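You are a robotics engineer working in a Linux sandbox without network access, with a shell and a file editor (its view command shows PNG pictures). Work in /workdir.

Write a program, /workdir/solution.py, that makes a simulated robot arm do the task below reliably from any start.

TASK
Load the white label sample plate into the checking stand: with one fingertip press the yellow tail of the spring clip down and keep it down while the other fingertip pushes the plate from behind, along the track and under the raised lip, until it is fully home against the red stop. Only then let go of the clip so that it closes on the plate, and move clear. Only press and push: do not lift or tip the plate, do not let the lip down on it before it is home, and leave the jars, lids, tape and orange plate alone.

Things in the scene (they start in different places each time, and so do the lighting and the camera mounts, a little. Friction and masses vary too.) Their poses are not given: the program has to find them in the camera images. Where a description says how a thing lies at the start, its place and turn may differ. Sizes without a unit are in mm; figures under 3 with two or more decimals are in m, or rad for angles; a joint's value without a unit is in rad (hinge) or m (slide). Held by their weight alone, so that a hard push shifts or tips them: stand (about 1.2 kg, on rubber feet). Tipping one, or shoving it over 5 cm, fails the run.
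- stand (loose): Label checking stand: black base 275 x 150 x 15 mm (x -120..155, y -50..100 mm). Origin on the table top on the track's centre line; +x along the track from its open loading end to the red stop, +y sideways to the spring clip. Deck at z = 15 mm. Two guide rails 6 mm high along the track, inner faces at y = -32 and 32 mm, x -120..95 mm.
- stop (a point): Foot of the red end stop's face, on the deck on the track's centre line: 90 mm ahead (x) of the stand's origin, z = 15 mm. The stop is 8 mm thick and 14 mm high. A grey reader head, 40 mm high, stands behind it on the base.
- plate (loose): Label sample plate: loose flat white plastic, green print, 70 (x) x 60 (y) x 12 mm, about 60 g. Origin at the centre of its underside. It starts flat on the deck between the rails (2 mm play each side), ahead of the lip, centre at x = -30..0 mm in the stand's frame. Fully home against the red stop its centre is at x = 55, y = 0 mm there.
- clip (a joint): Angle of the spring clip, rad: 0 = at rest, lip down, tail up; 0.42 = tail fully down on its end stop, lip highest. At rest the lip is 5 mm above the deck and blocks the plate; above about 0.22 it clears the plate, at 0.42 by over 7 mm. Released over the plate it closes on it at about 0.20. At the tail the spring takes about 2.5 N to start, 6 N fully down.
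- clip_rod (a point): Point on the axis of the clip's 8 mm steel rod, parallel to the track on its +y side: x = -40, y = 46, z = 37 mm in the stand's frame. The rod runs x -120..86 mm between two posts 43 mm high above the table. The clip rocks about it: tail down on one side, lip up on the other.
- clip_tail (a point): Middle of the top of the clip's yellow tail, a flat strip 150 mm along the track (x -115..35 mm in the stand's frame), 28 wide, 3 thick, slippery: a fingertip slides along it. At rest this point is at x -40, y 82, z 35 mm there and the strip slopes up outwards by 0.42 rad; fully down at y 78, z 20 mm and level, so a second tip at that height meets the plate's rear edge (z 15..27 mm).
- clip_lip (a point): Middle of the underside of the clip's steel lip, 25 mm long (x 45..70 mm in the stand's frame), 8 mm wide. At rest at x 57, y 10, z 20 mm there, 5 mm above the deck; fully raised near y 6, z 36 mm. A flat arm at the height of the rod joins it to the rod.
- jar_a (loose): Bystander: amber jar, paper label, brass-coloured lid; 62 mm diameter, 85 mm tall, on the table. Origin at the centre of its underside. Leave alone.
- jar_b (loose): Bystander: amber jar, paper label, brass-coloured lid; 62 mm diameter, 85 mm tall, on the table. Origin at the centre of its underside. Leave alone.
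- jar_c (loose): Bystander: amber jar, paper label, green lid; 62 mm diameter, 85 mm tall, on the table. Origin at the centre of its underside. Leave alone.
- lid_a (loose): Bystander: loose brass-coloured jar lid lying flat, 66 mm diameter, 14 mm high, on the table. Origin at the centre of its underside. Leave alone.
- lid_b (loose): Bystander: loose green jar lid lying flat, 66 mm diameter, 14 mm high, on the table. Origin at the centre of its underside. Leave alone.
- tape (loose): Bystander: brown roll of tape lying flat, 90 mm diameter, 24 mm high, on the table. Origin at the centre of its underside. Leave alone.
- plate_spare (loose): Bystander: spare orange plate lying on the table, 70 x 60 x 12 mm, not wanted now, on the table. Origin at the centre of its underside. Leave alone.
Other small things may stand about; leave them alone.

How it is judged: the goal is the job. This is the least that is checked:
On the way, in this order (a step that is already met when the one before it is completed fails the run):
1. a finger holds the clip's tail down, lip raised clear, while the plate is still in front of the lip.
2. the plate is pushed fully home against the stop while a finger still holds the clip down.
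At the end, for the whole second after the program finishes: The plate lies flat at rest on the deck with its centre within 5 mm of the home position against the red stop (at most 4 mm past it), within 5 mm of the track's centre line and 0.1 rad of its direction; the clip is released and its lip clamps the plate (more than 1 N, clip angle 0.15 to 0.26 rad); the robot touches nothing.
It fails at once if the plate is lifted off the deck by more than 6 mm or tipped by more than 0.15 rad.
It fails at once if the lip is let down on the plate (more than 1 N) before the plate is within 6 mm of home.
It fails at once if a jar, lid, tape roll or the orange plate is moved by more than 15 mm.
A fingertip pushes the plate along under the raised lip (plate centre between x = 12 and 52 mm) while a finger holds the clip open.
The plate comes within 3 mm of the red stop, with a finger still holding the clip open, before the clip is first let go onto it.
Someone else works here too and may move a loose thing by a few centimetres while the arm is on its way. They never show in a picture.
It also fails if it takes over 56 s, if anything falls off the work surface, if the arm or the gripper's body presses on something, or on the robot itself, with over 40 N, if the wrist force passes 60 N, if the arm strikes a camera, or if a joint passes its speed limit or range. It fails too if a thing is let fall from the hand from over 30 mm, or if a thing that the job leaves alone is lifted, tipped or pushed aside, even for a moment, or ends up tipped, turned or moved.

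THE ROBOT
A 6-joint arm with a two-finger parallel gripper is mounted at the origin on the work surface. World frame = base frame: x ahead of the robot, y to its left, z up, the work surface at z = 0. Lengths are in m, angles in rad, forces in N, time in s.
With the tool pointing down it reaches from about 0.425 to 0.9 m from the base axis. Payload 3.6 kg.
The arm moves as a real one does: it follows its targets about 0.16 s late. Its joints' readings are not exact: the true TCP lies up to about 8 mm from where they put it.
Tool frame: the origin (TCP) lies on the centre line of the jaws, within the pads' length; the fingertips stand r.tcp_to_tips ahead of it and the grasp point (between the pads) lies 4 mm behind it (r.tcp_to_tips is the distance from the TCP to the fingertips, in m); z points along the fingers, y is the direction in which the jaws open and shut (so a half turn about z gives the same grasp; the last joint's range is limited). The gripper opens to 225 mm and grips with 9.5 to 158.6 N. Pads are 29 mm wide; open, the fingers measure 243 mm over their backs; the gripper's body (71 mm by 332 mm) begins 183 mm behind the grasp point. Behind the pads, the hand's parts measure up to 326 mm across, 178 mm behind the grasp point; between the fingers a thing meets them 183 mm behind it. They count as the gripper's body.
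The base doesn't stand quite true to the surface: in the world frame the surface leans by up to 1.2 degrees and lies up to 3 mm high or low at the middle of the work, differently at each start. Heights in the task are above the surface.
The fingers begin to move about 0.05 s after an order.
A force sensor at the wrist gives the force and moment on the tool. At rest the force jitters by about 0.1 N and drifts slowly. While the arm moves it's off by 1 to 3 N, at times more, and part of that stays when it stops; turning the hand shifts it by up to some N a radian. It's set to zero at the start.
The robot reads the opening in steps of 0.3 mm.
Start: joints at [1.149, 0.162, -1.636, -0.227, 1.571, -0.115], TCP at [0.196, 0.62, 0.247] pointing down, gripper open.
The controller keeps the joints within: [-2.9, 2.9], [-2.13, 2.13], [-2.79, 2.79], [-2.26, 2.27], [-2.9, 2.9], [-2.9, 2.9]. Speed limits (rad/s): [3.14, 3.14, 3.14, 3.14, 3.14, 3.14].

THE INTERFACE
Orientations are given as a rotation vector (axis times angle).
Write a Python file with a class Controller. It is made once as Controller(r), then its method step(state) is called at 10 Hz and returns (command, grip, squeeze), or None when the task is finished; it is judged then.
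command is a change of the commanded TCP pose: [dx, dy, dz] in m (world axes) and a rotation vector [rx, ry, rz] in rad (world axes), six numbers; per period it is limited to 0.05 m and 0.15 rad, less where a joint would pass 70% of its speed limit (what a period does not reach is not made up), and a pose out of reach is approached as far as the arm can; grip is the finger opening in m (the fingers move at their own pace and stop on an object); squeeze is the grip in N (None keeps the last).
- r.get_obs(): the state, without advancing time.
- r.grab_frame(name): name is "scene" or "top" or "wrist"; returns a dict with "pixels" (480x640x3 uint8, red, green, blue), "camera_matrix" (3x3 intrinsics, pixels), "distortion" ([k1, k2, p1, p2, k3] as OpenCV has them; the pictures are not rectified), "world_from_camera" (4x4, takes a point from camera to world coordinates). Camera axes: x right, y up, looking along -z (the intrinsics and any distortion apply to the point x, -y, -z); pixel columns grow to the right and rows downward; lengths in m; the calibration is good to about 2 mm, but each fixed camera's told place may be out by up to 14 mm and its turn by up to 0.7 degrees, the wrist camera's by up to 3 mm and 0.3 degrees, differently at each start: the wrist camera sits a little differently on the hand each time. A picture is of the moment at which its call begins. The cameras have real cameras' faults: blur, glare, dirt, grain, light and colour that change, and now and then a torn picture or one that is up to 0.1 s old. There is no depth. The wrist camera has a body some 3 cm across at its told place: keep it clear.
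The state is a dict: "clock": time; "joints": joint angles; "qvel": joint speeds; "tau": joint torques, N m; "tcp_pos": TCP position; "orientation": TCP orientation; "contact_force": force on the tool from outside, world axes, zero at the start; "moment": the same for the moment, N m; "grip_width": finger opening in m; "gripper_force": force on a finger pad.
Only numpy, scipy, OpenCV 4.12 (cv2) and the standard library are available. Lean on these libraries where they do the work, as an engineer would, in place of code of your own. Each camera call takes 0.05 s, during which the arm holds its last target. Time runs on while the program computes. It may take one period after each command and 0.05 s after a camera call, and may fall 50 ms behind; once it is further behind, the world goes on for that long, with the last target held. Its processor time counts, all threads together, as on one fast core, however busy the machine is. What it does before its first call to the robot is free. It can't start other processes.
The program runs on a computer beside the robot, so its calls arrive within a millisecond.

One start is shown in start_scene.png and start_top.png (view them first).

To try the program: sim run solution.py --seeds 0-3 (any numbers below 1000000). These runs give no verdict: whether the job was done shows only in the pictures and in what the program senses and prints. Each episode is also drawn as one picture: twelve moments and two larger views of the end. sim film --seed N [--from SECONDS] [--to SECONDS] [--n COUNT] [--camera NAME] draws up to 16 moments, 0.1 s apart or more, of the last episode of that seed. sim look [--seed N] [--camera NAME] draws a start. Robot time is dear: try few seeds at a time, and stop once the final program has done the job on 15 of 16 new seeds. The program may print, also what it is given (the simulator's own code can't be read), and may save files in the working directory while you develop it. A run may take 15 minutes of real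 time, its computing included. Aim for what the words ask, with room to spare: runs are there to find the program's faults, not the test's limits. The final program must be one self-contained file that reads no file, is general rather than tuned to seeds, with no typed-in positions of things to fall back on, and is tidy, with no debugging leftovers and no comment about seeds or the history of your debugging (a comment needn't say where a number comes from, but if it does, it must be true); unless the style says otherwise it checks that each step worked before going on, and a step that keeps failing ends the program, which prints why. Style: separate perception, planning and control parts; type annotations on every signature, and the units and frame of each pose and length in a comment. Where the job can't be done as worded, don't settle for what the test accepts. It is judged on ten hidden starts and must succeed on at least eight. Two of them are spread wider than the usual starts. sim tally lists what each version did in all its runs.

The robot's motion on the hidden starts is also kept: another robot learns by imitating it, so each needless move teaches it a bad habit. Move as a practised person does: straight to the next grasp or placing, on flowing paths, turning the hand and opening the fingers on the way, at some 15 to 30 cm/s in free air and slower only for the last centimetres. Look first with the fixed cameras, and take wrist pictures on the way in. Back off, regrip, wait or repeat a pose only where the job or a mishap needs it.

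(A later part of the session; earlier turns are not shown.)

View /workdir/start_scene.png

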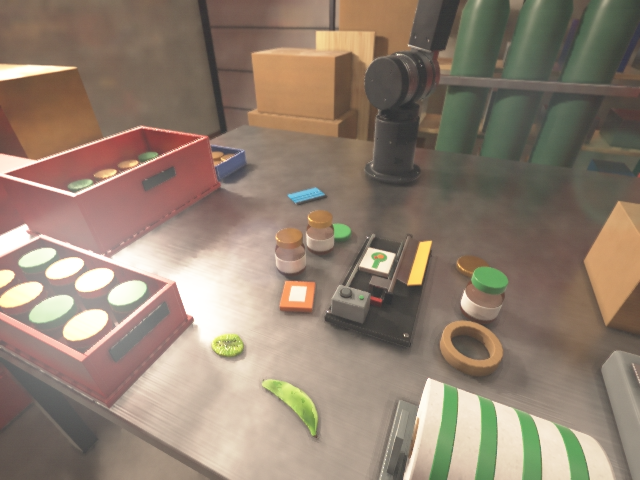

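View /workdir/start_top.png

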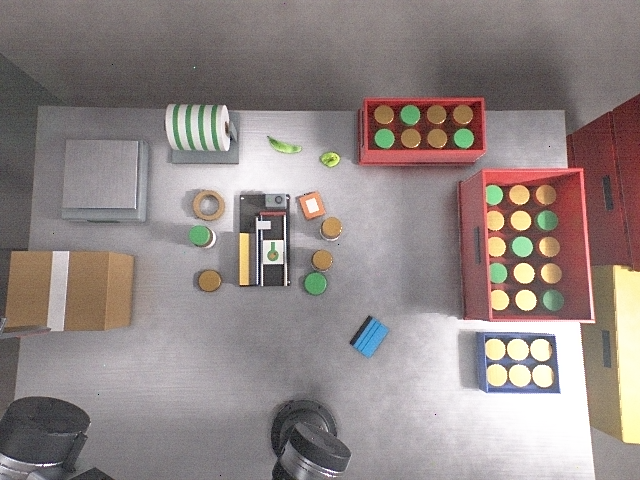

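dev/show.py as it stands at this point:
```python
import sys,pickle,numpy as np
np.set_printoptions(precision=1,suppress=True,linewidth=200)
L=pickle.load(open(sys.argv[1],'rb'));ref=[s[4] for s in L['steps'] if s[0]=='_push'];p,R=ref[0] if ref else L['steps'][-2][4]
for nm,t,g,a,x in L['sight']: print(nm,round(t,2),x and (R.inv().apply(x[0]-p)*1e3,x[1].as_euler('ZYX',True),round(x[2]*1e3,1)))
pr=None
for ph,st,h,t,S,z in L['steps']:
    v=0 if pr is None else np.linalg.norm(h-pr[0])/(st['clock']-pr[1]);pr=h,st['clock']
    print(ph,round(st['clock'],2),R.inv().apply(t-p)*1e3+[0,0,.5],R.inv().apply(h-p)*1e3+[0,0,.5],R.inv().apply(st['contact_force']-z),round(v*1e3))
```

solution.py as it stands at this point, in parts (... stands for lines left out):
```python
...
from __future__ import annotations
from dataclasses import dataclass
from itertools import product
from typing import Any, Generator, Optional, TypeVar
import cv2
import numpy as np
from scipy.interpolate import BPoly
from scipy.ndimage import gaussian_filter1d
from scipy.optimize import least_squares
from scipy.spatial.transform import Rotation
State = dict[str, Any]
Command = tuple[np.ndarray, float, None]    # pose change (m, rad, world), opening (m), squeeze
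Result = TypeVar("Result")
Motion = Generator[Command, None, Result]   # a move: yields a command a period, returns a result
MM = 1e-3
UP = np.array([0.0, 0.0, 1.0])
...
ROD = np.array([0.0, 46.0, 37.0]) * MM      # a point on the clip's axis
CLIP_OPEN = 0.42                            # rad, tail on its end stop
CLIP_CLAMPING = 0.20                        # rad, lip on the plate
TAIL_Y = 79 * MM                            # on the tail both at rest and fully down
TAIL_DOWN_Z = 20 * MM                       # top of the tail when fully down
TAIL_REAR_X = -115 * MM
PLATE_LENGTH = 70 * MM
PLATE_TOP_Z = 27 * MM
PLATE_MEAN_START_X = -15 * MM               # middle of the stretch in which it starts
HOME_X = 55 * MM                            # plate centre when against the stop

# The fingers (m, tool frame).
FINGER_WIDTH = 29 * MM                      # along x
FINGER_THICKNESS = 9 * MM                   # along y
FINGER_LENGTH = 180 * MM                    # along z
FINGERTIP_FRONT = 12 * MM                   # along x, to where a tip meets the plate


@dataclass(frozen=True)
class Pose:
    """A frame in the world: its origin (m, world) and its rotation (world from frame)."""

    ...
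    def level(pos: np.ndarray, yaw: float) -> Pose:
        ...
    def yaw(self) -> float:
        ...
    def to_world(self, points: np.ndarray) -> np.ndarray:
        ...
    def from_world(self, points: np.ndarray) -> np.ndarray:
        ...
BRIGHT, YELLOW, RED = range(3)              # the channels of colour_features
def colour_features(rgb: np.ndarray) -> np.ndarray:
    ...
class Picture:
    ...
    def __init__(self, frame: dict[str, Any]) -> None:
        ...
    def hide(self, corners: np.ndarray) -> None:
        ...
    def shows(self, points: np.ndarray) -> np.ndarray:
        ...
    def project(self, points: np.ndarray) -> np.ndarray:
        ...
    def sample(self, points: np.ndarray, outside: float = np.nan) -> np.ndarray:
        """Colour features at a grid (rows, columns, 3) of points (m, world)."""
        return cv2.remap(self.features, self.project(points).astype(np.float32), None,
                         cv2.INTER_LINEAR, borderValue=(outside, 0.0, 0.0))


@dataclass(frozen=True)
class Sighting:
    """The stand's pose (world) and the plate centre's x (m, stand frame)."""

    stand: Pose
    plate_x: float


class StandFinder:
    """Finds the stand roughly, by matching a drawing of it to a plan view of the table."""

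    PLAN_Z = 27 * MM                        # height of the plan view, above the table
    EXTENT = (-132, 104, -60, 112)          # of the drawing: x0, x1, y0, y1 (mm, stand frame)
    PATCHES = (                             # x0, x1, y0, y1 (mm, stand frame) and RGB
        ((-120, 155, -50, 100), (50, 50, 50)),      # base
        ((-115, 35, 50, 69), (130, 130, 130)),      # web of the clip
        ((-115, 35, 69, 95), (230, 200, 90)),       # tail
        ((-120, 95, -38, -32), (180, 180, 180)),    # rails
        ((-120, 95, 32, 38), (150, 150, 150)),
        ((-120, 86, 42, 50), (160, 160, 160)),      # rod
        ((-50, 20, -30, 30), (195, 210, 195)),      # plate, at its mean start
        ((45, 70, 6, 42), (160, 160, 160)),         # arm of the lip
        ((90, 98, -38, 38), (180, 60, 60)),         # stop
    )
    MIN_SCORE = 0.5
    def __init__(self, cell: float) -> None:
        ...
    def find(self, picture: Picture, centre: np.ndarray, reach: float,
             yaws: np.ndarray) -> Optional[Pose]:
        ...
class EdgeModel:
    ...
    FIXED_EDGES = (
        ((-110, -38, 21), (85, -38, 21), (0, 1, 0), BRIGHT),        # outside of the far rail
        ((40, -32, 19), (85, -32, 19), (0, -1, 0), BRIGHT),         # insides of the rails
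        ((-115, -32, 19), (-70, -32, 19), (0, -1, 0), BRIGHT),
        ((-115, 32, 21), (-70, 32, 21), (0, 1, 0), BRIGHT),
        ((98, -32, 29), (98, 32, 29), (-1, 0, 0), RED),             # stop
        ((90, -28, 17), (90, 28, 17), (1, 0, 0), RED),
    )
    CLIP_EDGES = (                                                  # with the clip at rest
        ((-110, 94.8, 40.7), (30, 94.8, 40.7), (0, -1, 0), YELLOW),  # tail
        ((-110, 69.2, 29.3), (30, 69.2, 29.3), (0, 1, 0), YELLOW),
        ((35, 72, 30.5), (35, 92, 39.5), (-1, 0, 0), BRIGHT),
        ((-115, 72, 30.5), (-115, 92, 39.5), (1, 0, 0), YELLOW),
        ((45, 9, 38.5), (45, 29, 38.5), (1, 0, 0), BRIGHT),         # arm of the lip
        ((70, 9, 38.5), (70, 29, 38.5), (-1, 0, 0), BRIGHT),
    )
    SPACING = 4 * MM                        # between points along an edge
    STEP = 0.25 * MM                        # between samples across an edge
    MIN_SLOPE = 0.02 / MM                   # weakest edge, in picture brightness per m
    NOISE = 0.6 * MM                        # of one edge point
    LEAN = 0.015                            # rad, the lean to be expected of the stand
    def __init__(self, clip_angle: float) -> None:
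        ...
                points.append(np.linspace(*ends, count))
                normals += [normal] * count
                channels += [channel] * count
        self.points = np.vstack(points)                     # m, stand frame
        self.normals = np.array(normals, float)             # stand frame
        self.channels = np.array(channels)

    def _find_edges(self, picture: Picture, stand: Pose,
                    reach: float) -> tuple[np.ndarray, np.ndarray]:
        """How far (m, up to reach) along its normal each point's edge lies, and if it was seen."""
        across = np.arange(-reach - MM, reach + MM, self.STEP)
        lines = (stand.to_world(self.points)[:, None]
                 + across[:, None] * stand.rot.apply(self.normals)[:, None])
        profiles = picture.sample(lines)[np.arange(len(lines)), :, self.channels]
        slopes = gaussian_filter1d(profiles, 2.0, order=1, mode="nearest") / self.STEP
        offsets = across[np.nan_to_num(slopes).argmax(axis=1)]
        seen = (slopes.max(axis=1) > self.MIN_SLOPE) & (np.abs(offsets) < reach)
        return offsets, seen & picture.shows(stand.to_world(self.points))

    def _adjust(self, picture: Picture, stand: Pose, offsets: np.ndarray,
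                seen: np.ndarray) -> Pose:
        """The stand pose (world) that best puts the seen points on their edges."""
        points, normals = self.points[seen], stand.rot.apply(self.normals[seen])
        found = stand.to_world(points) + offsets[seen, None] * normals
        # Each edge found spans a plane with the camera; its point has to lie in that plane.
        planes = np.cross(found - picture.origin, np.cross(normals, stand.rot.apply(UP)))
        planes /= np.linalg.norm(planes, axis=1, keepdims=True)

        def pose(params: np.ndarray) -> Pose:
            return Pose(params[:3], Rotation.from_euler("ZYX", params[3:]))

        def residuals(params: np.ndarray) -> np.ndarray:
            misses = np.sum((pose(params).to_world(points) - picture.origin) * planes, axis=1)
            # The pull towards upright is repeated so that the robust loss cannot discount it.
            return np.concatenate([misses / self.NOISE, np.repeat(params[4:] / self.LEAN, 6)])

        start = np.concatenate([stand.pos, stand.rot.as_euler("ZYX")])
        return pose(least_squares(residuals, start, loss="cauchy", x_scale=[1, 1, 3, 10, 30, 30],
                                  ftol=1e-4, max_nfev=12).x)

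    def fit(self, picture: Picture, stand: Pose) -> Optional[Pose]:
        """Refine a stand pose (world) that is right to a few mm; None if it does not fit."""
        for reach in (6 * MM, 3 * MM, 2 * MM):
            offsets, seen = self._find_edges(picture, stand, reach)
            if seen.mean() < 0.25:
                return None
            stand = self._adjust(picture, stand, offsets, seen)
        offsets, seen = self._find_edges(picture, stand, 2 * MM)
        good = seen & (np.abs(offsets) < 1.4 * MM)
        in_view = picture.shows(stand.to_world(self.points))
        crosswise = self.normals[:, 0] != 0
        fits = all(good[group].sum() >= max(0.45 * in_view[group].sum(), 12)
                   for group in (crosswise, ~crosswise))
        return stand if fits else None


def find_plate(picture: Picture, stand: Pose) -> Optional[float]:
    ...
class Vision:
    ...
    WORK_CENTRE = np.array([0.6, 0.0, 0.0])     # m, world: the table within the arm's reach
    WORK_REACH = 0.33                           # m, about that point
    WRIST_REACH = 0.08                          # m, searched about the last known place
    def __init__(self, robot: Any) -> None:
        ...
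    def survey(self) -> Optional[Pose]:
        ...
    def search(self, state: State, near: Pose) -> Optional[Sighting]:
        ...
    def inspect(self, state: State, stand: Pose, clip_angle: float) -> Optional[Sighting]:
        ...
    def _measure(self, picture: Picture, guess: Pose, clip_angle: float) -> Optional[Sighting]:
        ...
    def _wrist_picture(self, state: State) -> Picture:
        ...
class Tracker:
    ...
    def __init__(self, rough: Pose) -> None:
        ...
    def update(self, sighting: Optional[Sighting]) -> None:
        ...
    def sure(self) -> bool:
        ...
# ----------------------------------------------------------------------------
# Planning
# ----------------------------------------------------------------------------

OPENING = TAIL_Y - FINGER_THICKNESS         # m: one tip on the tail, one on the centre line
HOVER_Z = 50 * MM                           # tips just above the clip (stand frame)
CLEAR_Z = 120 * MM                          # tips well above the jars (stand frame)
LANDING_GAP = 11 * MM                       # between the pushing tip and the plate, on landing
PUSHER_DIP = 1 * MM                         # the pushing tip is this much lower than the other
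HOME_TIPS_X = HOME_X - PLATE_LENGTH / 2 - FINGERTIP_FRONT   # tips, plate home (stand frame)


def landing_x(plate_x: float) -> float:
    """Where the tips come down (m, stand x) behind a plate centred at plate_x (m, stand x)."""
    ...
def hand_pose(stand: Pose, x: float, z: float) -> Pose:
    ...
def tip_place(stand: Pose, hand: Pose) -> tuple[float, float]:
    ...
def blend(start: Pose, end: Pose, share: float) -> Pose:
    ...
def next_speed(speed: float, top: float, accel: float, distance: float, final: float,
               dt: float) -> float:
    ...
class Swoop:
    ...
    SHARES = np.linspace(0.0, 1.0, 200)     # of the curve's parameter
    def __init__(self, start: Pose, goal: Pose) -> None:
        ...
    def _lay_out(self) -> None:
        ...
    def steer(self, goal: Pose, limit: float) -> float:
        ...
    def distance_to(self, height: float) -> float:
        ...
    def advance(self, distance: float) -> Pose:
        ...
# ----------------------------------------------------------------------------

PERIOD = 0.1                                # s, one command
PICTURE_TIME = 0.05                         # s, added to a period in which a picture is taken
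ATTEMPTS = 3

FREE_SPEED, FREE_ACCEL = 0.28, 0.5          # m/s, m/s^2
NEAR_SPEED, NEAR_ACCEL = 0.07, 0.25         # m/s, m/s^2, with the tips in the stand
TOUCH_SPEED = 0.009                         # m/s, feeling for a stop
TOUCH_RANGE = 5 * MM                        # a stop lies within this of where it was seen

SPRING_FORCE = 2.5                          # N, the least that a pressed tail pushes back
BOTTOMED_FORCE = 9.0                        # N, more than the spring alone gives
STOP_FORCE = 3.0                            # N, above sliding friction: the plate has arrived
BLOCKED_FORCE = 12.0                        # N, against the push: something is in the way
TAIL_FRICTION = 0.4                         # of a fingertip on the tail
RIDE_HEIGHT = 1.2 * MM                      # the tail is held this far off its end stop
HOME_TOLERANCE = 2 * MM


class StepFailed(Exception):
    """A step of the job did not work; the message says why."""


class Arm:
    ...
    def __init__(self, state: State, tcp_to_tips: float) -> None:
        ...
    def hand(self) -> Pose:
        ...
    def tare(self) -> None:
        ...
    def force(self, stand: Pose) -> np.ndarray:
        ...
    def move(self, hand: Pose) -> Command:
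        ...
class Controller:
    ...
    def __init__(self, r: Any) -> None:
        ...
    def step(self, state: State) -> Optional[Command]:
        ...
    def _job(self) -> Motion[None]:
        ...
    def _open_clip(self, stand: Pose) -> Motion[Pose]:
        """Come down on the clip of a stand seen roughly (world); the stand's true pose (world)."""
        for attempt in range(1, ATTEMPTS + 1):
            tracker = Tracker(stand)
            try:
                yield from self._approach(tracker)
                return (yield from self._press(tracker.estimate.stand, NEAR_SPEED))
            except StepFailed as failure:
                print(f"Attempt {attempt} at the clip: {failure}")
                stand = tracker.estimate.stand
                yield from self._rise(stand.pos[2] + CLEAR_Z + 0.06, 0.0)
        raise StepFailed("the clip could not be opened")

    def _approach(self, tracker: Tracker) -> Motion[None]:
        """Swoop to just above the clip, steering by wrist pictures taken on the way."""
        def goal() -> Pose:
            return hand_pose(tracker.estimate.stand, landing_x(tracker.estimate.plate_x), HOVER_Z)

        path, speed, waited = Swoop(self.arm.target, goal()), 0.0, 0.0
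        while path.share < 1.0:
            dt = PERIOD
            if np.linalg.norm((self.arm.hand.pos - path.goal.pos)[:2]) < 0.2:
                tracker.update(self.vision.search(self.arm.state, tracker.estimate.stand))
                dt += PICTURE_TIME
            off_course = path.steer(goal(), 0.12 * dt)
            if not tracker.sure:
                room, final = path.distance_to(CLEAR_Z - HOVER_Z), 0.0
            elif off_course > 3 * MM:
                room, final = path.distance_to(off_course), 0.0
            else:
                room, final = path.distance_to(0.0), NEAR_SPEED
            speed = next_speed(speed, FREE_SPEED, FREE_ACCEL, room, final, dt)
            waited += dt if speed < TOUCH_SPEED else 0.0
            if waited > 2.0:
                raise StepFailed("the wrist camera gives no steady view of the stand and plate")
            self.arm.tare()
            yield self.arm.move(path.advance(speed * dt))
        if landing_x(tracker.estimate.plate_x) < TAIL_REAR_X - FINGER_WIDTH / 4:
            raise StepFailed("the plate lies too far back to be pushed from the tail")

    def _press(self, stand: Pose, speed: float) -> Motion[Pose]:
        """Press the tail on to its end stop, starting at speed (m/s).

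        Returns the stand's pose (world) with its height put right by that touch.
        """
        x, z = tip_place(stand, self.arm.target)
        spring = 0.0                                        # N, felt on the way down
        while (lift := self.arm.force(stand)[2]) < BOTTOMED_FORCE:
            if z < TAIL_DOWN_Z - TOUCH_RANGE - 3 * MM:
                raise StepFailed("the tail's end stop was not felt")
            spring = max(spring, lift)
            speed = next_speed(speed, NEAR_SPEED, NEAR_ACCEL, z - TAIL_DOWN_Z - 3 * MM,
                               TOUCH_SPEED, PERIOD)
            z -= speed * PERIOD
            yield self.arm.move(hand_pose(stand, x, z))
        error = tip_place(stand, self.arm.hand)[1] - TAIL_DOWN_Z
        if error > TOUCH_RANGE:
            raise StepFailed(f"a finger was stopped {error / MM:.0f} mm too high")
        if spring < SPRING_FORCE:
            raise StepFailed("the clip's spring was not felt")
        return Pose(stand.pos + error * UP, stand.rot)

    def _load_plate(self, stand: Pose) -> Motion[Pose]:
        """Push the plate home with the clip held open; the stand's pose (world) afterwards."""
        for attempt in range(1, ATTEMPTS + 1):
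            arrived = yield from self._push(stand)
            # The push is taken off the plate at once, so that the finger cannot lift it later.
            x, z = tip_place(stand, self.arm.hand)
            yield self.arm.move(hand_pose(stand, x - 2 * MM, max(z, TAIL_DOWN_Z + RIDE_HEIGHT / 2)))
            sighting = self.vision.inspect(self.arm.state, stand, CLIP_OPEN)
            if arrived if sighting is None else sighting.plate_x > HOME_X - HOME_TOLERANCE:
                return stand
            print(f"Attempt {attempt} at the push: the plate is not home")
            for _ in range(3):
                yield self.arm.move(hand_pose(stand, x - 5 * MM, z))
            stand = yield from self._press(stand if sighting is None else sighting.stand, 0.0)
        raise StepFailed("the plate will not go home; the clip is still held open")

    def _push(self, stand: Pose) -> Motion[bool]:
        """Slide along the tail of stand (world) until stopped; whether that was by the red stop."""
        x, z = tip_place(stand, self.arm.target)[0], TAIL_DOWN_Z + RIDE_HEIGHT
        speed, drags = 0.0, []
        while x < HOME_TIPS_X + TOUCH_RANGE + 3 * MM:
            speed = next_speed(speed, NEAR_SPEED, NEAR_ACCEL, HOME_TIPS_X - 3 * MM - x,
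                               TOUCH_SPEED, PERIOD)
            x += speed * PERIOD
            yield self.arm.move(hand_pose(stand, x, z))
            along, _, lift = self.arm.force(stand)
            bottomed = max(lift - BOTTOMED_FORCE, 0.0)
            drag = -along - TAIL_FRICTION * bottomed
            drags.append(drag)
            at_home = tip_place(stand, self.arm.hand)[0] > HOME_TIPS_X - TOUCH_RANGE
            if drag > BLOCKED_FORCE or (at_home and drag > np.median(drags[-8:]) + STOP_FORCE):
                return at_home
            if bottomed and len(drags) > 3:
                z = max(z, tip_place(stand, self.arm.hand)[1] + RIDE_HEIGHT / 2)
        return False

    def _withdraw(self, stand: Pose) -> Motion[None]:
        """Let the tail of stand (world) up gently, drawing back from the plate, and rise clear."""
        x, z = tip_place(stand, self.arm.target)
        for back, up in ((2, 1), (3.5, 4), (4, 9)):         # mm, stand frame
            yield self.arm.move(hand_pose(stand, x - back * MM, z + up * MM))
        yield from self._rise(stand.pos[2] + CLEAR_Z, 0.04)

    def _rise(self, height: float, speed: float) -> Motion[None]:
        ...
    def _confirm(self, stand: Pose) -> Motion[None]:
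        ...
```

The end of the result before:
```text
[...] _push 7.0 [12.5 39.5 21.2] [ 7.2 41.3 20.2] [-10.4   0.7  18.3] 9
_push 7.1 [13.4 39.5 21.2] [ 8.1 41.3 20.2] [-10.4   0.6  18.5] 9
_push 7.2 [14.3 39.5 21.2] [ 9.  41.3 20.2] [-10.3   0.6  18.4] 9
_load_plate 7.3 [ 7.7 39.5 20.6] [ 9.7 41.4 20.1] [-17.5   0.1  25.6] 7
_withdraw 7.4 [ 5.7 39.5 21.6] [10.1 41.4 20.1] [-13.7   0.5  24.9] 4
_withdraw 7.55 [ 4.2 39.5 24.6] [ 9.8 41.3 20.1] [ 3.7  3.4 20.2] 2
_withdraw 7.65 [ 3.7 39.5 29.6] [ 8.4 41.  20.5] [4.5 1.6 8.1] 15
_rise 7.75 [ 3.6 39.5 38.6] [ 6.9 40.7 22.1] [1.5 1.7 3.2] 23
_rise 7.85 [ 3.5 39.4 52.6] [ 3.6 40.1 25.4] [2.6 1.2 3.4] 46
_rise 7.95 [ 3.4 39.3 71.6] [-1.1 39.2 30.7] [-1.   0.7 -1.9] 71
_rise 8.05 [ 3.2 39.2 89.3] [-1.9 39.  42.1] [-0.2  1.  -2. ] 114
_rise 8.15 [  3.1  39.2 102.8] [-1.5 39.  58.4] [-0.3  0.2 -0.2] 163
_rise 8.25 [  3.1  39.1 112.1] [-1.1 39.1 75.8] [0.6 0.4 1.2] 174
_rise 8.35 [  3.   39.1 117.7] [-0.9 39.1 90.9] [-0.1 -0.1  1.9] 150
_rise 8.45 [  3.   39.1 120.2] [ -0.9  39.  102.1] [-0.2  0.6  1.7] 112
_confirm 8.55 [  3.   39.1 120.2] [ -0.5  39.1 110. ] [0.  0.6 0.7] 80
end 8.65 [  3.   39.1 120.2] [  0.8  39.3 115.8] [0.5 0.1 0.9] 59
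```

```bash
cd /workdir; python3 dev/show.py $(ls data/r_* | head -1) | grep -v _approach; cat > dev/replay.py <<'E'
import sys,pickle;sys.path.insert(0,'.')
from solution import *
class R:
    tcp_to_tips=.008
    def grab_frame(s,n): return s.f
r=R();V=Vision(r);ims=[]
for fn in sys.argv[1:]:
    L=pickle.load(open(fn,'rb'));W=[f for f in L['frames'] if f[0]=='wrist'];out=''
    for (n,f,st),(nm,t,g,a,x) in zip(W,L['sight']):
        r.f=f;g=Pose(*g);y=getattr(V,nm)(st,g,*a);out+=('.' if y else 'X') if nm=='search' else ('o' if y else 'Y')
        if y is None:
            P=V._wrist_picture(st);c=V.near_finder.find(P,g.pos*[1,1,0],.08,g.yaw+np.radians(np.arange(-21,22,3))) if nm=='search' else g
            im=f['pixels'].astype(float);im=(im*240/np.percentile(im,99)).clip(0,255).astype(np.uint8);E=V.models[a[0] if a else 0.]
            if c:
                s=E.fit(P,c);print(fn,t,'fit',s is not None)
                for u in P.project((s or c).to_world(E.points)): cv2.circle(im,tuple(u.round().astype(int).tolist()),1,(0,0,255),-1)
            ims.append(im)
    print(fn,out)
if ims:
    ims=ims[:9];ims+=[ims[0]*0]*(-len(ims)%3);cv2.imwrite('pics/z.png',np.vstack([np.hstack(ims[i:i+3]) for i in range(0,len(ims),3)])[...,::-1])
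E
python3 dev/replay.py data/r_*
```

View /workdir/pics/z.png

```text
search 2.2 (array([-2.6, -0.9, -2.3]), array([18.1,  1.3, -0.8]), -20.2)
search 2.35 (array([-2. , -4.2, -3.8]), array([19.2,  3.5,  0.5]), -24.0)
search 2.5 (array([-1.6,  0.1, -0.3]), array([18.1,  1.2, -1.2]), -20.0)
search 2.65 (array([ 0. , -2.5, -0.2]), array([20.7,  0.5,  0.1]), -20.5)
search 2.8 (array([-0.4,  0.3,  1.4]), array([18.2,  1. , -1. ]), -20.0)
search 2.95 (array([-0.4,  0.1,  1.2]), array([18.3,  1.1, -1. ]), -20.0)
search 3.1 (array([0.1, 0.2, 1.4]), array([18.5,  1. , -0.3]), -20.0)
search 3.25 (array([ 0.1, -0. ,  1. ]), array([18.5,  1. , -0.2]), -20.2)
inspect 7.6 (array([ 4.4, -0.8,  2.5]), array([18.2,  0.5, -0.2]), 55.5)
inspect 8.85 (array([4.1, 0.1, 3. ]), array([18.1,  0.3, -0.3]), 55.3)
_press 3.4 [-78.1  39.5  43.9] [-77.   41.1  61.4] [-0.3  0.4  0.2] 98
_press 3.5 [-78.1  39.5  36.9] [-77.1  39.6  56. ] [-0.1  0.2  1.3] 56
_press 3.6 [-78.1  39.5  31. ] [-77.7  38.2  49.3] [-0.3 -0.8  0.6] 69
_press 3.7 [-78.1  39.5  27.1] [-77.9  38.7  41.7] [-0.3 -0.4  0.2] 76
_press 3.8 [-78.1  39.5  25. ] [-77.9  39.1  35. ] [-0.4 -0.7  3.2] 67
_press 3.9 [-78.1  39.5  24.1] [-77.9  38.8  30.2] [-1.5 -3.3  4.2] 48
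_press 4.0 [-78.1  39.5  23.2] [-77.7  38.8  27.3] [-0.4 -3.2  4.8] 30
_press 4.1 [-78.1  39.5  22.3] [-77.7  38.8  25.6] [-0.1 -3.1  5.2] 17
_press 4.2 [-78.1  39.5  21.4] [-77.7  39.2  24.4] [-0.3 -3.2  5.7] 13
_press 4.3 [-78.1  39.5  20.5] [-77.7  39.3  23.5] [-0.3 -3.   5.9] 10
_press 4.4 [-78.1  39.5  19.6] [-77.7  39.3  22.6] [-0.4 -3.   6.3] 9
_press 4.5 [-78.1  39.5  18.7] [-77.7  39.3  21.7] [-0.2 -2.9  6.6] 9
_press 4.6 [-78.1  39.5  17.8] [-77.7  39.4  20.8] [-0.1 -3.   6.5] 9
_push 4.7 [-75.6  39.5  21.2] [-77.6  39.3  20. ] [-4.4 -1.9 13.8] 8
_push 4.8 [-70.6  39.5  21.2] [-77.4  39.2  19.6] [-9.1 -0.6 23.7] 5
_push 4.9 [-63.6  39.5  21.2] [-77.4  39.2  19.6] [-10.9   0.2  23.8] 0
_push 5.0 [-56.6  39.5  21.2] [-75.6  39.   19.6] [-12.4   1.1  22. ] 18
_push 5.1 [-49.6  39.5  21.2] [-70.1  38.6  19.8] [-9.1  0.9 18.1] 55
_push 5.2 [-42.6  39.5  21.2] [-63.5  38.3  19.8] [-9.4  0.5 18.5] 66
_push 5.3 [-35.6  39.5  21.2] [-56.6  38.1  19.9] [-9.7 -0.  19. ] 69
_push 5.4 [-28.6  39.5  21.2] [-49.6  38.   19.9] [-10.   -0.1  19.2] 70
_push 5.5 [-21.6  39.5  21.2] [-42.6  37.9  19.9] [-10.1  -0.1  19.9] 70
_push 5.6 [-14.6  39.5  21.2] [-35.5  38.   19.9] [-9.9  0.4 19.4] 71
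_push 5.7 [-7.6 39.5 21.2] [-28.4  37.9  20. ] [-10.3  -0.1  19.8] 70
_push 5.8 [-1.8 39.5 21.2] [-21.4  37.9  20. ] [-10.1  -0.   20.3] 70
_push 5.9 [ 2.1 39.5 21.2] [-14.5  37.8  20. ] [-10.2   0.3  20.3] 69
_push 6.0 [ 4.3 39.5 21.2] [-8.2 37.7 20. ] [-10.4  -0.4  20.5] 62
_push 6.1 [ 5.2 39.5 21.2] [-3.5 37.7 20. ] [-9.6  0.1 20.4] 47
_push 6.2 [ 6.1 39.5 21.2] [-0.5 37.7 20. ] [-9.7  0.2 20.3] 30
_push 6.3 [ 7.  39.5 21.2] [ 1.1 37.7 20. ] [-10.   -0.1  20.1] 16
_push 6.4 [ 7.9 39.5 21.2] [ 2.2 37.6 20. ] [-10.3   0.   20.4] 11
_push 6.5 [ 8.8 39.5 21.2] [ 3.2 37.6 20. ] [-10.1  -0.2  20.2] 10
_push 6.6 [ 9.7 39.5 21.2] [ 4.1 37.6 20. ] [-10.7  -0.2  20.7] 9
_push 6.7 [10.6 39.5 21.2] [ 4.9 37.6 20. ] [-10.9  -0.4  21. ] 9
_push 6.8 [11.5 39.5 21.2] [ 5.8 37.6 20. ] [-10.9  -0.   20.6] 9
_push 6.9 [12.4 39.5 21.2] [ 6.7 37.6 20. ] [-10.9  -0.1  20.9] 9
_push 7.0 [13.3 39.5 21.2] [ 7.6 37.6 20. ] [-10.8  -0.2  21. ] 9
_push 7.1 [14.2 39.5 21.2] [ 8.5 37.6 20. ] [-11.   -0.2  21. ] 9
_push 7.2 [15.1 39.5 21.2] [ 9.3 37.5 20. ] [-14.6   0.3  24.6] 7
_push 7.3 [16.  39.5 21.2] [10.1 37.5 20. ] [-14.6   0.2  24.3] 9
_push 7.4 [16.9 39.5 21.2] [11.  37.5 20. ] [-14.1   0.2  24.3] 9
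_load_plate 7.5 [10.  39.5 20.6] [12.  37.5 20. ] [-14.1   0.4  24.3] 9
_withdraw 7.6 [ 8.  39.5 21.6] [12.5 37.4 20. ] [-11.2   0.3  23. ] 6
_withdraw 7.75 [ 6.5 39.5 24.6] [12.3 37.6 20.1] [ 5.5 -7.3 19.7] 2
_withdraw 7.85 [ 6.  39.5 29.6] [10.7 38.9 20.3] [ 3.5 -2.2 10. ] 20
_rise 7.95 [ 5.8 39.5 38.6] [ 9.3 39.9 21.9] [ 2.2 -0.1  4.5] 23
_rise 8.05 [ 5.5 39.4 52.6] [ 6.2 40.9 25.1] [ 2.  -0.4  3.6] 45
_rise 8.15 [ 5.2 39.3 71.6] [ 1.9 42.5 30.5] [-0.5 -0.5 -0.4] 71
_rise 8.25 [ 4.9 39.2 89.3] [ 1.  42.7 42. ] [-0.9  0.2 -0.9] 115
_rise 8.35 [  4.6  39.2 102.8] [ 1.2 42.5 58.2] [-0.6  0.1  0.5] 163
_rise 8.45 [  4.5  39.1 112.1] [ 1.4 42.2 75.7] [ 0.4 -0.2  1.6] 175
_rise 8.55 [  4.4  39.1 117.7] [ 1.4 41.9 90.7] [-0.2  0.3  2.2] 151
_rise 8.65 [  4.3  39.1 120.2] [  1.2  41.9 102. ] [-0.3  0.   2. ] 112
_confirm 8.75 [  4.3  39.1 120.2] [  1.6  41.6 110. ] [-0.1 -0.1  1.6] 81
end 8.85 [  4.3  39.1 120.2] [  2.8  41.  115.8] [-0.1 -0.4  2. ] 60
data/r_1799215053664663675.pkl ........oo
data/r_1799215054978716954.pkl 2.55 fit False
data/r_1799215054978716954.pkl 2.7 fit False
data/r_1799215054978716954.pkl ..XX.....oo
```

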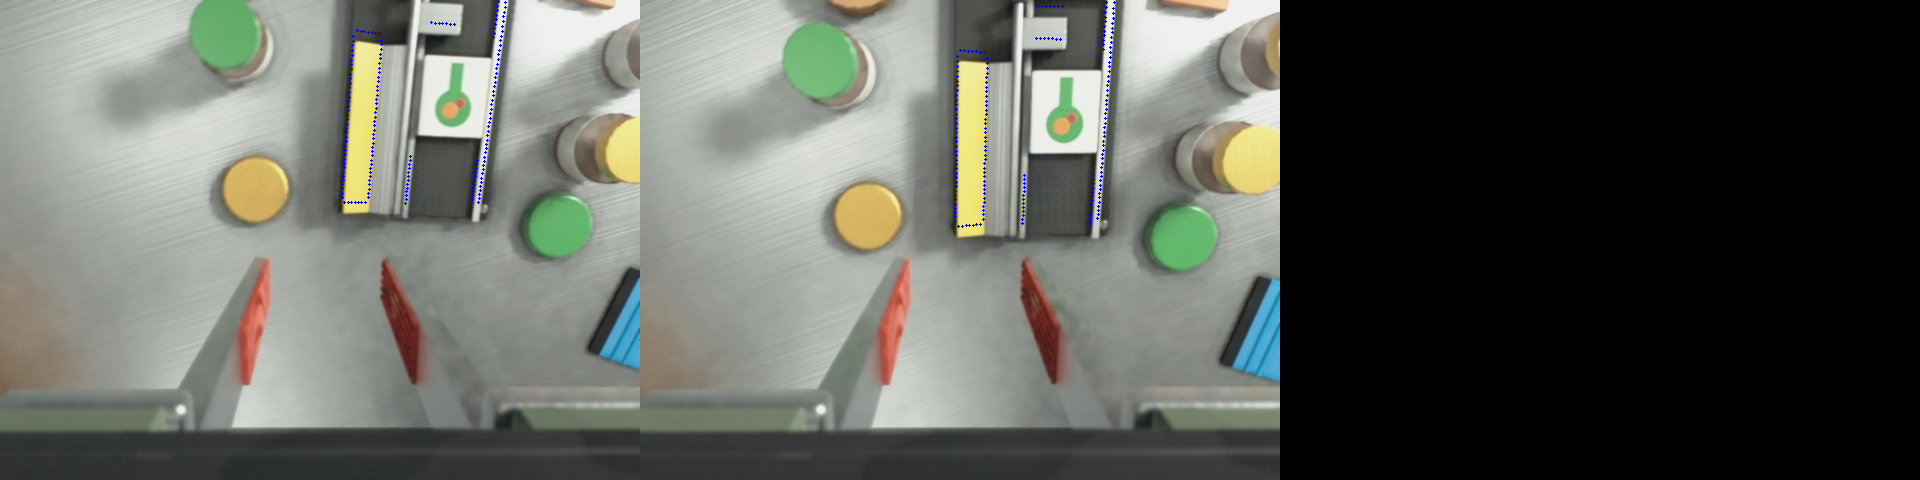

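```bash
cd /workdir; python3 - <<'E'
s=open('solution.py').read()
def rep(a,b):
    global s
    assert s.count(a)==1,a
    s=s.replace(a,b)
rep("""        ((-50, 20, -30, 30), (195, 210, 195)),      # plate, at its mean start
""","""        ((-65, 35, -30, 30), (120, 128, 120)),      # wherever the plate may start
        ((-35, 5, -30, 30), (190, 205, 190)),       # where it is sure to be
""")
a=s.index("    def _find_edges(");b=s.index("    def _adjust(")
s=s[:a]+'''    def _slopes(self, picture: Picture, stand: Pose, across: np.ndarray) -> np.ndarray:
        """For each point, its channel's slope (per m) at offsets across (m) along its normal."""
        lines = (stand.to_world(self.points)[:, None]
                 + across[:, None] * stand.rot.apply(self.normals)[:, None])
        profiles = picture.sample(lines)[np.arange(len(lines)), :, self.channels]
        slopes = gaussian_filter1d(profiles, 2.0, order=1, mode="nearest") / self.STEP
        return np.nan_to_num(slopes) * picture.shows(stand.to_world(self.points))[:, None]

    def _slide(self, picture: Picture, stand: Pose) -> Pose:
        """The stand pose (world) slid along the track to where its crosswise edges match best."""
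        across = np.arange(-80, 81) * self.STEP
        slopes = gaussian_filter1d(self._slopes(picture, stand, across).clip(0.0), 4.0)
        votes = (slopes[self.normals[:, 0] > 0].sum(axis=0)
                 + slopes[self.normals[:, 0] < 0].sum(axis=0)[::-1])
        return Pose(stand.to_world(np.array([across[votes.argmax()], 0.0, 0.0])), stand.rot)

    def _find_edges(self, picture: Picture, stand: Pose,
                    reach: float) -> tuple[np.ndarray, np.ndarray]:
        """How far (m, up to reach) along its normal each point's edge lies, and if it was seen."""
        across = np.arange(-reach - MM, reach + MM, self.STEP)
        slopes = self._slopes(picture, stand, across)
        offsets = across[slopes.argmax(axis=1)]
        return offsets, (slopes.max(axis=1) > self.MIN_SLOPE) & (np.abs(offsets) < reach)

'''+s[b:]
rep("""        for reach in (6 * MM, 3 * MM, 2 * MM):""","""        stand = self._slide(picture, stand)
        for reach in (5 * MM, 4 * MM, 2.5 * MM, 2 * MM):""")
rep("FINGERTIP_FRONT = 12 * MM ","FINGERTIP_FRONT = 11 * MM ")
rep("LANDING_GAP = 11 * MM ","LANDING_GAP = 12 * MM ")
# approach hands its speed to the press
rep("""                yield from self._approach(tracker)
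                return (yield from self._press(tracker.estimate.stand, NEAR_SPEED))""","""                speed = yield from self._approach(tracker)
                return (yield from self._press(tracker.estimate.stand, speed))""")
rep('''    def _approach(self, tracker: Tracker) -> Motion[None]:
        """Swoop to just above the clip, steering by wrist pictures taken on the way."""''','''    def _approach(self, tracker: Tracker) -> Motion[float]:
        """Swoop to just above the clip, steering by wrist pictures; the speed (m/s) there."""''')
a=s.index("        while path.share < 1.0:");b=s.index("    def _press(")
s=s[:a]+'''        while True:
            dt = PERIOD
            if np.linalg.norm((self.arm.hand.pos - path.goal.pos)[:2]) < 0.2:
                tracker.update(self.vision.search(self.arm.state, tracker.estimate.stand))
                dt += PICTURE_TIME
            off_course = path.steer(goal(), 0.12 * dt)
            if not tracker.sure:
                room, final = path.distance_to(CLEAR_Z - HOVER_Z), 0.0
            elif off_course > 3 * MM:
                room, final = path.distance_to(off_course), 0.0
            else:
                room, final = path.distance_to(0.0), PRESS_SPEED
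            speed = next_speed(speed, FREE_SPEED, FREE_ACCEL, room, final, dt)
            if final and room < speed * dt:
                break
            waited += dt if speed < TOUCH_SPEED else 0.0
            if waited > 2.0:
                raise StepFailed("the wrist camera gives no steady view of the stand and plate")
            yield self.arm.move(path.advance(speed * dt))
        if landing_x(tracker.estimate.plate_x) < TAIL_REAR_X - FINGER_WIDTH / 4:
            raise StepFailed("the plate lies too far back to be pushed from the tail")
        return speed

'''+s[b:]
rep("""            spring = max(spring, lift)
            speed = next_speed(speed, NEAR_SPEED, NEAR_ACCEL, z - TAIL_DOWN_Z - 3 * MM,
""","""            if tip_place(stand, self.arm.hand)[1] > HOVER_Z - 5 * MM:
                self.arm.tare()
            else:
                spring = max(spring, lift)
            speed = next_speed(speed, PRESS_SPEED, NEAR_ACCEL, z - TAIL_DOWN_Z - MM,
""")
a=s.index("        x, z = tip_place(stand, self.arm.target)[0], TAIL_DOWN_Z");b=s.index("    def _withdraw(")
s=s[:a]+'''        x = tip_place(stand, self.arm.target)[0]
        speed, relief = 0.0, 0.0                            # m/s; m, raising a tip that bears down
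        drags: list[float] = []                             # N, against the push
        strained = 0                                        # periods in a row of undue drag
        while x < HOME_TIPS_X + TOUCH_RANGE + 2 * MM:
            along, _, lift = self.arm.force(stand)
            drags.append(-along)
            strained = strained + 1 if -along > TAIL_FRICTION * lift + BLOCKED_FORCE else 0
            near_home = tip_place(stand, self.arm.hand)[0] > HOME_TIPS_X - TOUCH_RANGE
            if strained > 1 or (near_home and -along > np.median(drags[-7:]) + STOP_FORCE):
                return near_home
            relief = float(np.clip(RELIEF_GAIN * (lift - HOLD_FORCE), 0.7 * relief, 2.5 * MM))
            speed = next_speed(speed, PUSH_SPEED, NEAR_ACCEL, HOME_TIPS_X - MM - x,
                               TOUCH_SPEED, PERIOD)
            x += speed * PERIOD
            yield self.arm.move(hand_pose(stand, x, TAIL_DOWN_Z + RIDE_HEIGHT + relief))
        return False

'''+s[b:]
rep("""            x, z = tip_place(stand, self.arm.hand)
            yield self.arm.move(hand_pose(stand, x - 2 * MM, max(z, TAIL_DOWN_Z + RIDE_HEIGHT / 2)))
""","""            x, z = tip_place(stand, self.arm.hand)[0], TAIL_DOWN_Z + RIDE_HEIGHT
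            yield self.arm.move(hand_pose(stand, x - MM, z))
""")
rep("((2, 1), (3.5, 4), (4, 9))","((1.5, 1), (2.5, 4), (3, 9))")
a=s.index("NEAR_SPEED, NEAR_ACCEL =");b=s.index("HOME_TOLERANCE =")
s=s[:a]+'''PRESS_SPEED, PUSH_SPEED = 0.08, 0.09        # m/s
NEAR_ACCEL = 0.3                            # m/s^2, with the tips in the stand
TOUCH_SPEED = 0.008                         # m/s, feeling for a stop
TOUCH_RANGE = 5 * MM                        # a stop lies within this of where it was seen

SPRING_FORCE = 2.5                          # N, the least that a pressed tail pushes back
HOLD_FORCE = 6.5                            # N, enough to keep the tail down
BOTTOMED_FORCE = 9.0                        # N, more than the spring alone gives
STOP_FORCE = 1.8                            # N, a rise in drag that means the plate has arrived
BLOCKED_FORCE = 3.0                         # N, of drag beyond friction: something is in the way
TAIL_FRICTION = 0.55                        # the most of a fingertip on the tail
RIDE_HEIGHT = 1.8 * MM                      # the tail is held this far off its end stop
RELIEF_GAIN = 0.15 * MM                     # m higher for each N beyond HOLD_FORCE
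'''+s[b:]
rep("HOME_TOLERANCE = 2 * MM","HOME_TOLERANCE = 1.5 * MM                   # of the plate, along the track")
open('solution.py','w').write(s)
E
python3 dev/replay.py data/r_*; cat > dev/go.sh <<'E'
cd /workdir; cat solution.py dev/logger.py > dev/logged.py; sim run dev/logged.py --seeds $1 | grep -v drawn | tee data/last.txt
E
sh dev/go.sh 1-3; for f in $(grep -o '/workdir/data/r_.*' data/last.txt|head -2); do python3 dev/show.py $f | awk '!/_approach/ || $2>2.5'; done
```

```text
data/r_1799215053664663675.pkl ........oo
data/r_1799215054978716954.pkl .........oo
seed 1: ran (8.8 s, 0.05 s of it while the program computed)
  peaks (forces smoothed over 0.04 s; joint_speed as a share of its limit): {'wrist_N': 24.86, 'joint_speed': 0.33}
  printed:
    Done: the plate is at x = 55.5 mm, clip let go
    /workdir/data/r_1799215188536556914.pkl
seed 2: ran (9.35 s)
  peaks (forces smoothed over 0.04 s; joint_speed as a share of its limit): {'wrist_N': 29.97, 'joint_speed': 0.27}
  printed:
    Done: the plate is at x = 55.8 mm, clip let go
    /workdir/data/r_1799215188765011763.pkl
seed 3: ran (8.9 s, 0.05 s of it while the program computed)
  peaks (forces smoothed over 0.04 s; joint_speed as a share of its limit): {'wrist_N': 25.59, 'joint_speed': 0.36}
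  printed:
    Done: the plate is at x = 54.3 mm, clip let go
    /workdir/data/r_1799215189217651814.pkl
3 run
search 2.2 (array([-2.8, -1.1, -2.7]), array([18.2,  1.2, -0.8]), -20.2)
search 2.35 (array([-2.2, -4.3, -4.1]), array([19.2,  3.5,  0.4]), -24.0)
search 2.5 (array([-1.9, -0.1, -0.6]), array([18.1,  1.3, -1.3]), -20.0)
search 2.65 (array([-0.1, -5.1, -7.6]), array([19.6,  3.4, -0.3]), -22.7)
search 2.8 (array([-0.7,  0.2,  0.9]), array([18.2,  1. , -1.1]), -20.0)
search 2.95 (array([-0.4,  0.1,  1.4]), array([18.3,  0.8, -0.7]), -20.0)
search 3.1 (array([0.1, 0.1, 1.4]), array([18.5,  0.6, -0.3]), -20.2)
search 3.25 (array([-0. , -0.1,  0.9]), array([18.5,  0.9, -0.1]), -20.2)
inspect 6.2 (array([ 1.5, -0.1,  5.1]), array([18.3,  0.4, -0.1]), 56.3)
inspect 7.45 (array([1. , 0.1, 2.8]), array([18.4,  0.2, -0.3]), 55.5)
_approach 2.65 [-83.1  52.  119.1] [-87.3 122.4 183.7] [-0.7  1.9  3.6] 302
_approach 2.8 [-80.2  43.   89.1] [-83.9  87.2 159.7] [-2.6  1.9  4.4] 285
_approach 2.95 [-78.8  40.3  67.2] [-81.5  58.8 128.7] [-1.3 -1.8  2. ] 281
_approach 3.1 [-78.4  40.   53.4] [-78.9  45.9  98.5] [-0.9 -0.2  0.4] 219
_press 3.25 [-78.4  39.5  45.4] [-78.1  40.5  75.4] [0. 0. 0.] 158
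_press 3.4 [-78.4  39.5  37.4] [-77.9  38.6  60.3] [0. 0. 0.] 102
_press 3.5 [-78.4  39.5  30.4] [-77.5  38.2  53. ] [0. 0. 0.] 72
_press 3.6 [-78.4  39.5  25.8] [-77.4  37.9  45.3] [ 0.1 -0.2 -0.7] 77
_press 3.7 [-78.4  39.5  23.3] [-77.4  37.9  38.1] [-0.2 -0.2 -0.5] 72
_press 3.8 [-78.4  39.5  22.4] [-77.3  37.9  32.1] [-0.6 -2.9  2.9] 60
_press 3.9 [-78.4  39.5  21.6] [-77.4  37.8  27.9] [ 0.2 -3.2  4.1] 42
_press 4.0 [-78.4  39.5  20.8] [-77.5  38.6  25.2] [ 0.5 -2.7  4.4] 28
_press 4.1 [-78.4  39.5  20. ] [-77.7  39.1  23.5] [ 0.5 -2.5  4.7] 18
_press 4.2 [-78.4  39.5  19.2] [-77.8  39.2  22.3] [ 0.5 -2.7  5.2] 12
_press 4.3 [-78.4  39.5  18.4] [-77.8  39.2  21.5] [ 0.3 -2.5  5.5] 9
_press 4.4 [-78.4  39.5  17.6] [-77.8  39.3  20.7] [ 0.1 -2.4  5.9] 8
_push 4.5 [-75.4  39.5  23.2] [-77.7  39.2  20. ] [-4.8 -1.3 15.7] 7
_push 4.6 [-69.4  39.5  24.2] [-77.6  39.1  19.7] [-9.3 -0.2 22.7] 3
_push 4.7 [-60.4  39.5  24.2] [-77.6  39.2  19.6] [-7.3 -1.6 22.6] 1
_push 4.8 [-51.4  39.5  23.5] [-75.4  39.3  20.7] [-3.5  0.4  4.7] 25
_push 4.9 [-42.4  39.5  23. ] [-67.9  39.1  22.1] [-2.4  0.1  4.8] 76
_push 5.0 [-33.4  39.5  22.6] [-59.2  38.9  22.1] [-3.2 -0.4  4.7] 87
_push 5.1 [-24.4  39.5  22.4] [-49.2  38.9  22.2] [-1.9  0.2  3.9] 100
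_push 5.2 [-15.4  39.5  22.2] [-38.9  39.1  22.5] [-2.  -0.1  4.2] 103
_push 5.3 [-6.4 39.5 22.1] [-29.1  39.3  22.6] [-2.3 -0.5  4.3] 98
_push 5.4 [ 0.4 39.5 22. ] [-19.6  39.4  22.6] [-2.3 -0.5  3.8] 95
_push 5.5 [ 4.8 39.5 21.9] [-10.6  39.6  22.6] [-1.9 -0.8  4.1] 91
_push 5.6 [ 7.2 39.5 21.9] [-2.8 39.8 22.6] [-1.4  0.2  3.9] 78
_push 5.7 [ 8.  39.5 21.9] [ 2.7 39.8 22.5] [-1.5 -0.3  4. ] 55
_push 5.8 [ 8.8 39.5 21.8] [ 6.  39.8 22.5] [-1.5 -0.2  4.3] 33
_push 5.9 [ 9.6 39.5 21.8] [ 7.7 39.8 22.4] [-2.8 -0.2  4.7] 16
_push 6.0 [10.4 39.5 21.8] [ 8.6 39.8 22.4] [-3.6 -0.6  5.3] 9
_load_plate 6.1 [ 8.1 39.5 21.8] [ 9.1 39.7 22.2] [-9.6 -0.4 10.9] 5
_withdraw 6.2 [ 6.6 39.5 22.8] [ 9.7 39.7 22.3] [-7.7  0.4  9.5] 6
_withdraw 6.35 [ 5.6 39.5 25.8] [ 9.7 39.7 22.3] [-7.9  0.1  9.3] 0
_withdraw 6.45 [ 5.1 39.5 30.8] [ 9.6 39.8 22.3] [-4.  -1.5  7.4] 1
_rise 6.55 [ 5.  39.5 39.8] [ 8.8 40.4 23.8] [ 2.6 -0.3  3.1] 18
_rise 6.65 [ 4.8 39.4 53.8] [ 6.4 41.4 27.3] [ 2.3 -1.1  2.8] 44
_rise 6.75 [ 4.5 39.3 72.8] [ 3.2 42.7 33.5] [-0.4  0.4 -2. ] 70
_rise 6.85 [ 4.3 39.2 90.3] [ 2.9 42.7 45.4] [ 0.2  0.4 -2. ] 119
_rise 6.95 [  4.1  39.1 103.5] [ 3.  42.5 61.7] [-0.6  0.6 -0.1] 163
_rise 7.05 [  4.   39.1 112.6] [ 3.3 42.2 79.1] [ 0.6 -0.1  0.6] 174
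_rise 7.15 [  3.9  39.  117.9] [ 3.2 42.  94. ] [0.3 0.9 1.5] 149
_rise 7.25 [  3.9  39.  120.3] [  3.1  42.  105. ] [-0.1 -0.   1.1] 110
_confirm 7.35 [  3.9  39.  120.3] [  3.2  41.9 112.6] [-0.6 -0.1  1. ] 76
end 7.45 [  3.9  39.  120.3] [  3.6  41.3 117.4] [0.3 0.1 1.2] 48
search 2.45 (array([-2.1, -2.3,  1.3]), array([-16.7,   0. ,  -0.7]), -11.5)
search 2.6 (array([-1.4, -1.1,  1.4]), array([-16.4,  -0.1,  -0.8]), -11.7)
search 2.75 (array([-0.8, -0.4,  2.3]), array([-16.2,  -0.4,  -0.8]), -11.7)
search 2.9 (array([-0.4,  0.2,  2.4]), array([-16.2,  -0.2,  -0.5]), -11.7)
search 3.05 (array([-0. ,  0.3,  1.8]), array([-16.1,  -0. ,  -0.2]), -11.7)
search 3.2 (array([0.7, 0.3, 1.8]), array([-16. ,  -0.5,   0. ]), -12.0)
search 3.35 (array([-0. , -0. ,  0.4]), array([-16.1,   0.4,  -0.2]), -11.5)
search 3.5 (array([-0.1, -0.2, -0.1]), array([-16. ,   0.5,  -0.3]), -11.2)
inspect 6.75 (array([ 1.4, -0.7, -0.1]), array([-16.1,  -0.2,   0. ]), 55.3)
inspect 8.0 (array([0.9, 0.6, 3.9]), array([-16.4,  -0.2,  -0.5]), 55.8)
_approach 2.6 [-119.2   90.8  173.5] [-162.   150.1  210.5] [-1.1  2.4  2.2] 240
_approach 2.75 [-97.7  66.9 148.2] [-143.2  124.   198.2] [-3.2  2.4  1.3] 230
_approach 2.9 [-81.1  50.  115.9] [-121.9   97.3  180.8] [-3.5  1.7  2.5] 255
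_approach 3.05 [-73.5  42.6  87.2] [-100.4   73.1  156.8] [-1.5 -0.5  3.6] 269
_approach 3.2 [-70.8  40.2  65.8] [-83.3  55.  126.2] [-0.7 -1.1  1.8] 263
_approach 3.35 [-70.2  39.7  52.6] [-74.1  44.7  97.2] [ 0.4 -1.1  0.9] 214
_press 3.5 [-70.2  39.5  44.6] [-70.3  39.8  74.8] [0. 0. 0.] 156
_press 3.65 [-70.2  39.5  36.6] [-69.  39.  60.] [0. 0. 0.] 99
_press 3.75 [-70.2  39.5  29.6] [-68.8  39.2  51.8] [0. 0. 0.] 82
_press 3.85 [-70.2  39.5  24.9] [-69.2  39.4  42.8] [-0.1 -0.  -0.3] 90
_press 3.95 [-70.2  39.5  22.4] [-69.6  39.5  34.6] [ 0.3 -0.2  1.6] 82
_press 4.05 [-70.2  39.5  21.5] [-69.5  39.4  28.8] [ 0.5 -4.3  2.9] 58
_press 4.15 [-70.2  39.5  20.7] [-69.5  39.3  25.1] [-0.2 -3.7  4.2] 37
_press 4.25 [-70.2  39.5  19.9] [-69.5  39.4  23.2] [-0.1 -3.5  4.7] 19
_press 4.35 [-70.2  39.5  19.1] [-69.5  39.4  22.1] [-0.3 -3.3  5.1] 11
_press 4.45 [-70.2  39.5  18.3] [-69.4  39.4  21.3] [-0.2 -2.9  5.5] 8
_press 4.55 [-70.2  39.5  17.5] [-69.4  39.4  20.5] [-0.5 -2.8  6.5] 8
_push 4.65 [-67.2  39.5  23.9] [-69.2  39.4  20. ] [-9.2 -5.  20.5] 5
_push 4.75 [-61.2  39.5  24.3] [-69.   39.4  19.8] [-11.3  -5.3  25.7] 3
_push 4.85 [-52.2  39.5  24.3] [-69.   39.4  19.8] [-10.7  -5.5  25.8] 0
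_push 4.95 [-43.2  39.5  23.5] [-66.6  40.   21.1] [-4.3  1.1  3.9] 29
_push 5.05 [-34.2  39.5  23. ] [-59.1  40.1  22.3] [-3.2 -0.3  4. ] 76
_push 5.15 [-25.2  39.5  22.7] [-50.5  40.1  22.1] [-3.1 -0.8  4. ] 86
_push 5.25 [-16.2  39.5  22.4] [-41.6  40.1  21.6] [-2.7  0.   4.2] 89
_push 5.35 [-7.2 39.5 22.2] [-32.6  40.1  21.1] [-3.  -0.   4.1] 90
_push 5.45 [-0.1 39.5 22.1] [-23.6  40.1  20.8] [-3.3 -0.5  4.9] 90
_push 5.55 [ 4.5 39.5 22.1] [-14.5  40.1  20.8] [-4.8 -0.3  8.5] 91
_push 5.65 [ 7.  39.5 22.3] [-6.7 40.1 20.8] [-5.2 -0.   9.8] 78
_push 5.75 [ 8.  39.5 22.3] [-1.  40.2 20.8] [-4.9 -0.5 10.1] 57
_push 5.85 [ 8.8 39.5 22.2] [ 2.6 40.2 20.8] [-4.8 -0.6  9. ] 36
_push 5.95 [ 9.6 39.5 22.1] [ 4.4 40.2 20.8] [-5.2 -0.2  8.6] 18
_push 6.05 [10.4 39.5 22.3] [ 5.5 40.2 20.8] [-6.  -0.3 10. ] 11
_push 6.15 [11.2 39.5 22.3] [ 6.4 40.2 20.8] [-5.9 -0.  10. ] 9
_push 6.25 [12.  39.5 22.2] [ 7.2 40.2 20.8] [-5.2 -0.4  8.9] 8
_push 6.35 [12.8 39.5 22.2] [ 8.  40.2 20.8] [-5.3 -0.   9. ] 8
_push 6.45 [13.6 39.5 22.3] [ 8.8 40.2 20.8] [-5.6 -0.4 10.1] 9
_push 6.55 [14.4 39.5 22.3] [ 9.7 40.2 20.8] [-5.5 -0.3  9.7] 8
_load_plate 6.65 [ 9.2 39.5 21.8] [10.2 40.2 20.8] [-12.4  -0.6  15.5] 5
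_withdraw 6.75 [ 7.7 39.5 22.8] [10.6 40.2 20.8] [-9.5 -0.2 14.4] 4
_withdraw 6.9 [ 6.7 39.5 25.8] [10.4 40.2 20.7] [ 2.  -0.4 16.2] 1
_withdraw 7.0 [ 6.2 39.5 30.8] [ 9.7 40.2 20.9] [4.1 0.5 6.6] 7
_rise 7.1 [ 6.1 39.5 39.8] [ 8.7 40.2 22.6] [1.2 1.4 2.3] 19
_rise 7.2 [ 6.  39.4 53.8] [ 6.1 40.1 26.3] [ 2.2 -0.1  2.3] 45
_rise 7.3 [ 5.9 39.3 72.8] [ 1.4 39.8 31.6] [-1.3 -0.3 -3.8] 71
_rise 7.4 [ 5.8 39.3 90.3] [ 0.9 39.7 43.5] [-0.3 -0.1 -2.4] 119
_rise 7.5 [  5.7  39.2 103.4] [ 1.4 39.6 59.9] [ 0.3  0.  -1.1] 165
_rise 7.6 [  5.7  39.2 112.5] [ 1.8 39.6 77.3] [ 0.3 -0.2  0.6] 174
_rise 7.7 [  5.7  39.1 117.9] [ 2.  39.6 92.2] [-0.   0.3  0.3] 148
_rise 7.8 [  5.6  39.1 120.2] [  2.   39.5 103.1] [-0.6 -0.2  0.2] 110
_confirm 7.9 [  5.6  39.1 120.2] [  2.7  39.5 111.3] [-0.7 -0.6  0.1] 82
end 8.0 [  5.6  39.1 120.2] [  3.9  39.6 116.7] [ 0.2 -0.1  0.5] 55
```

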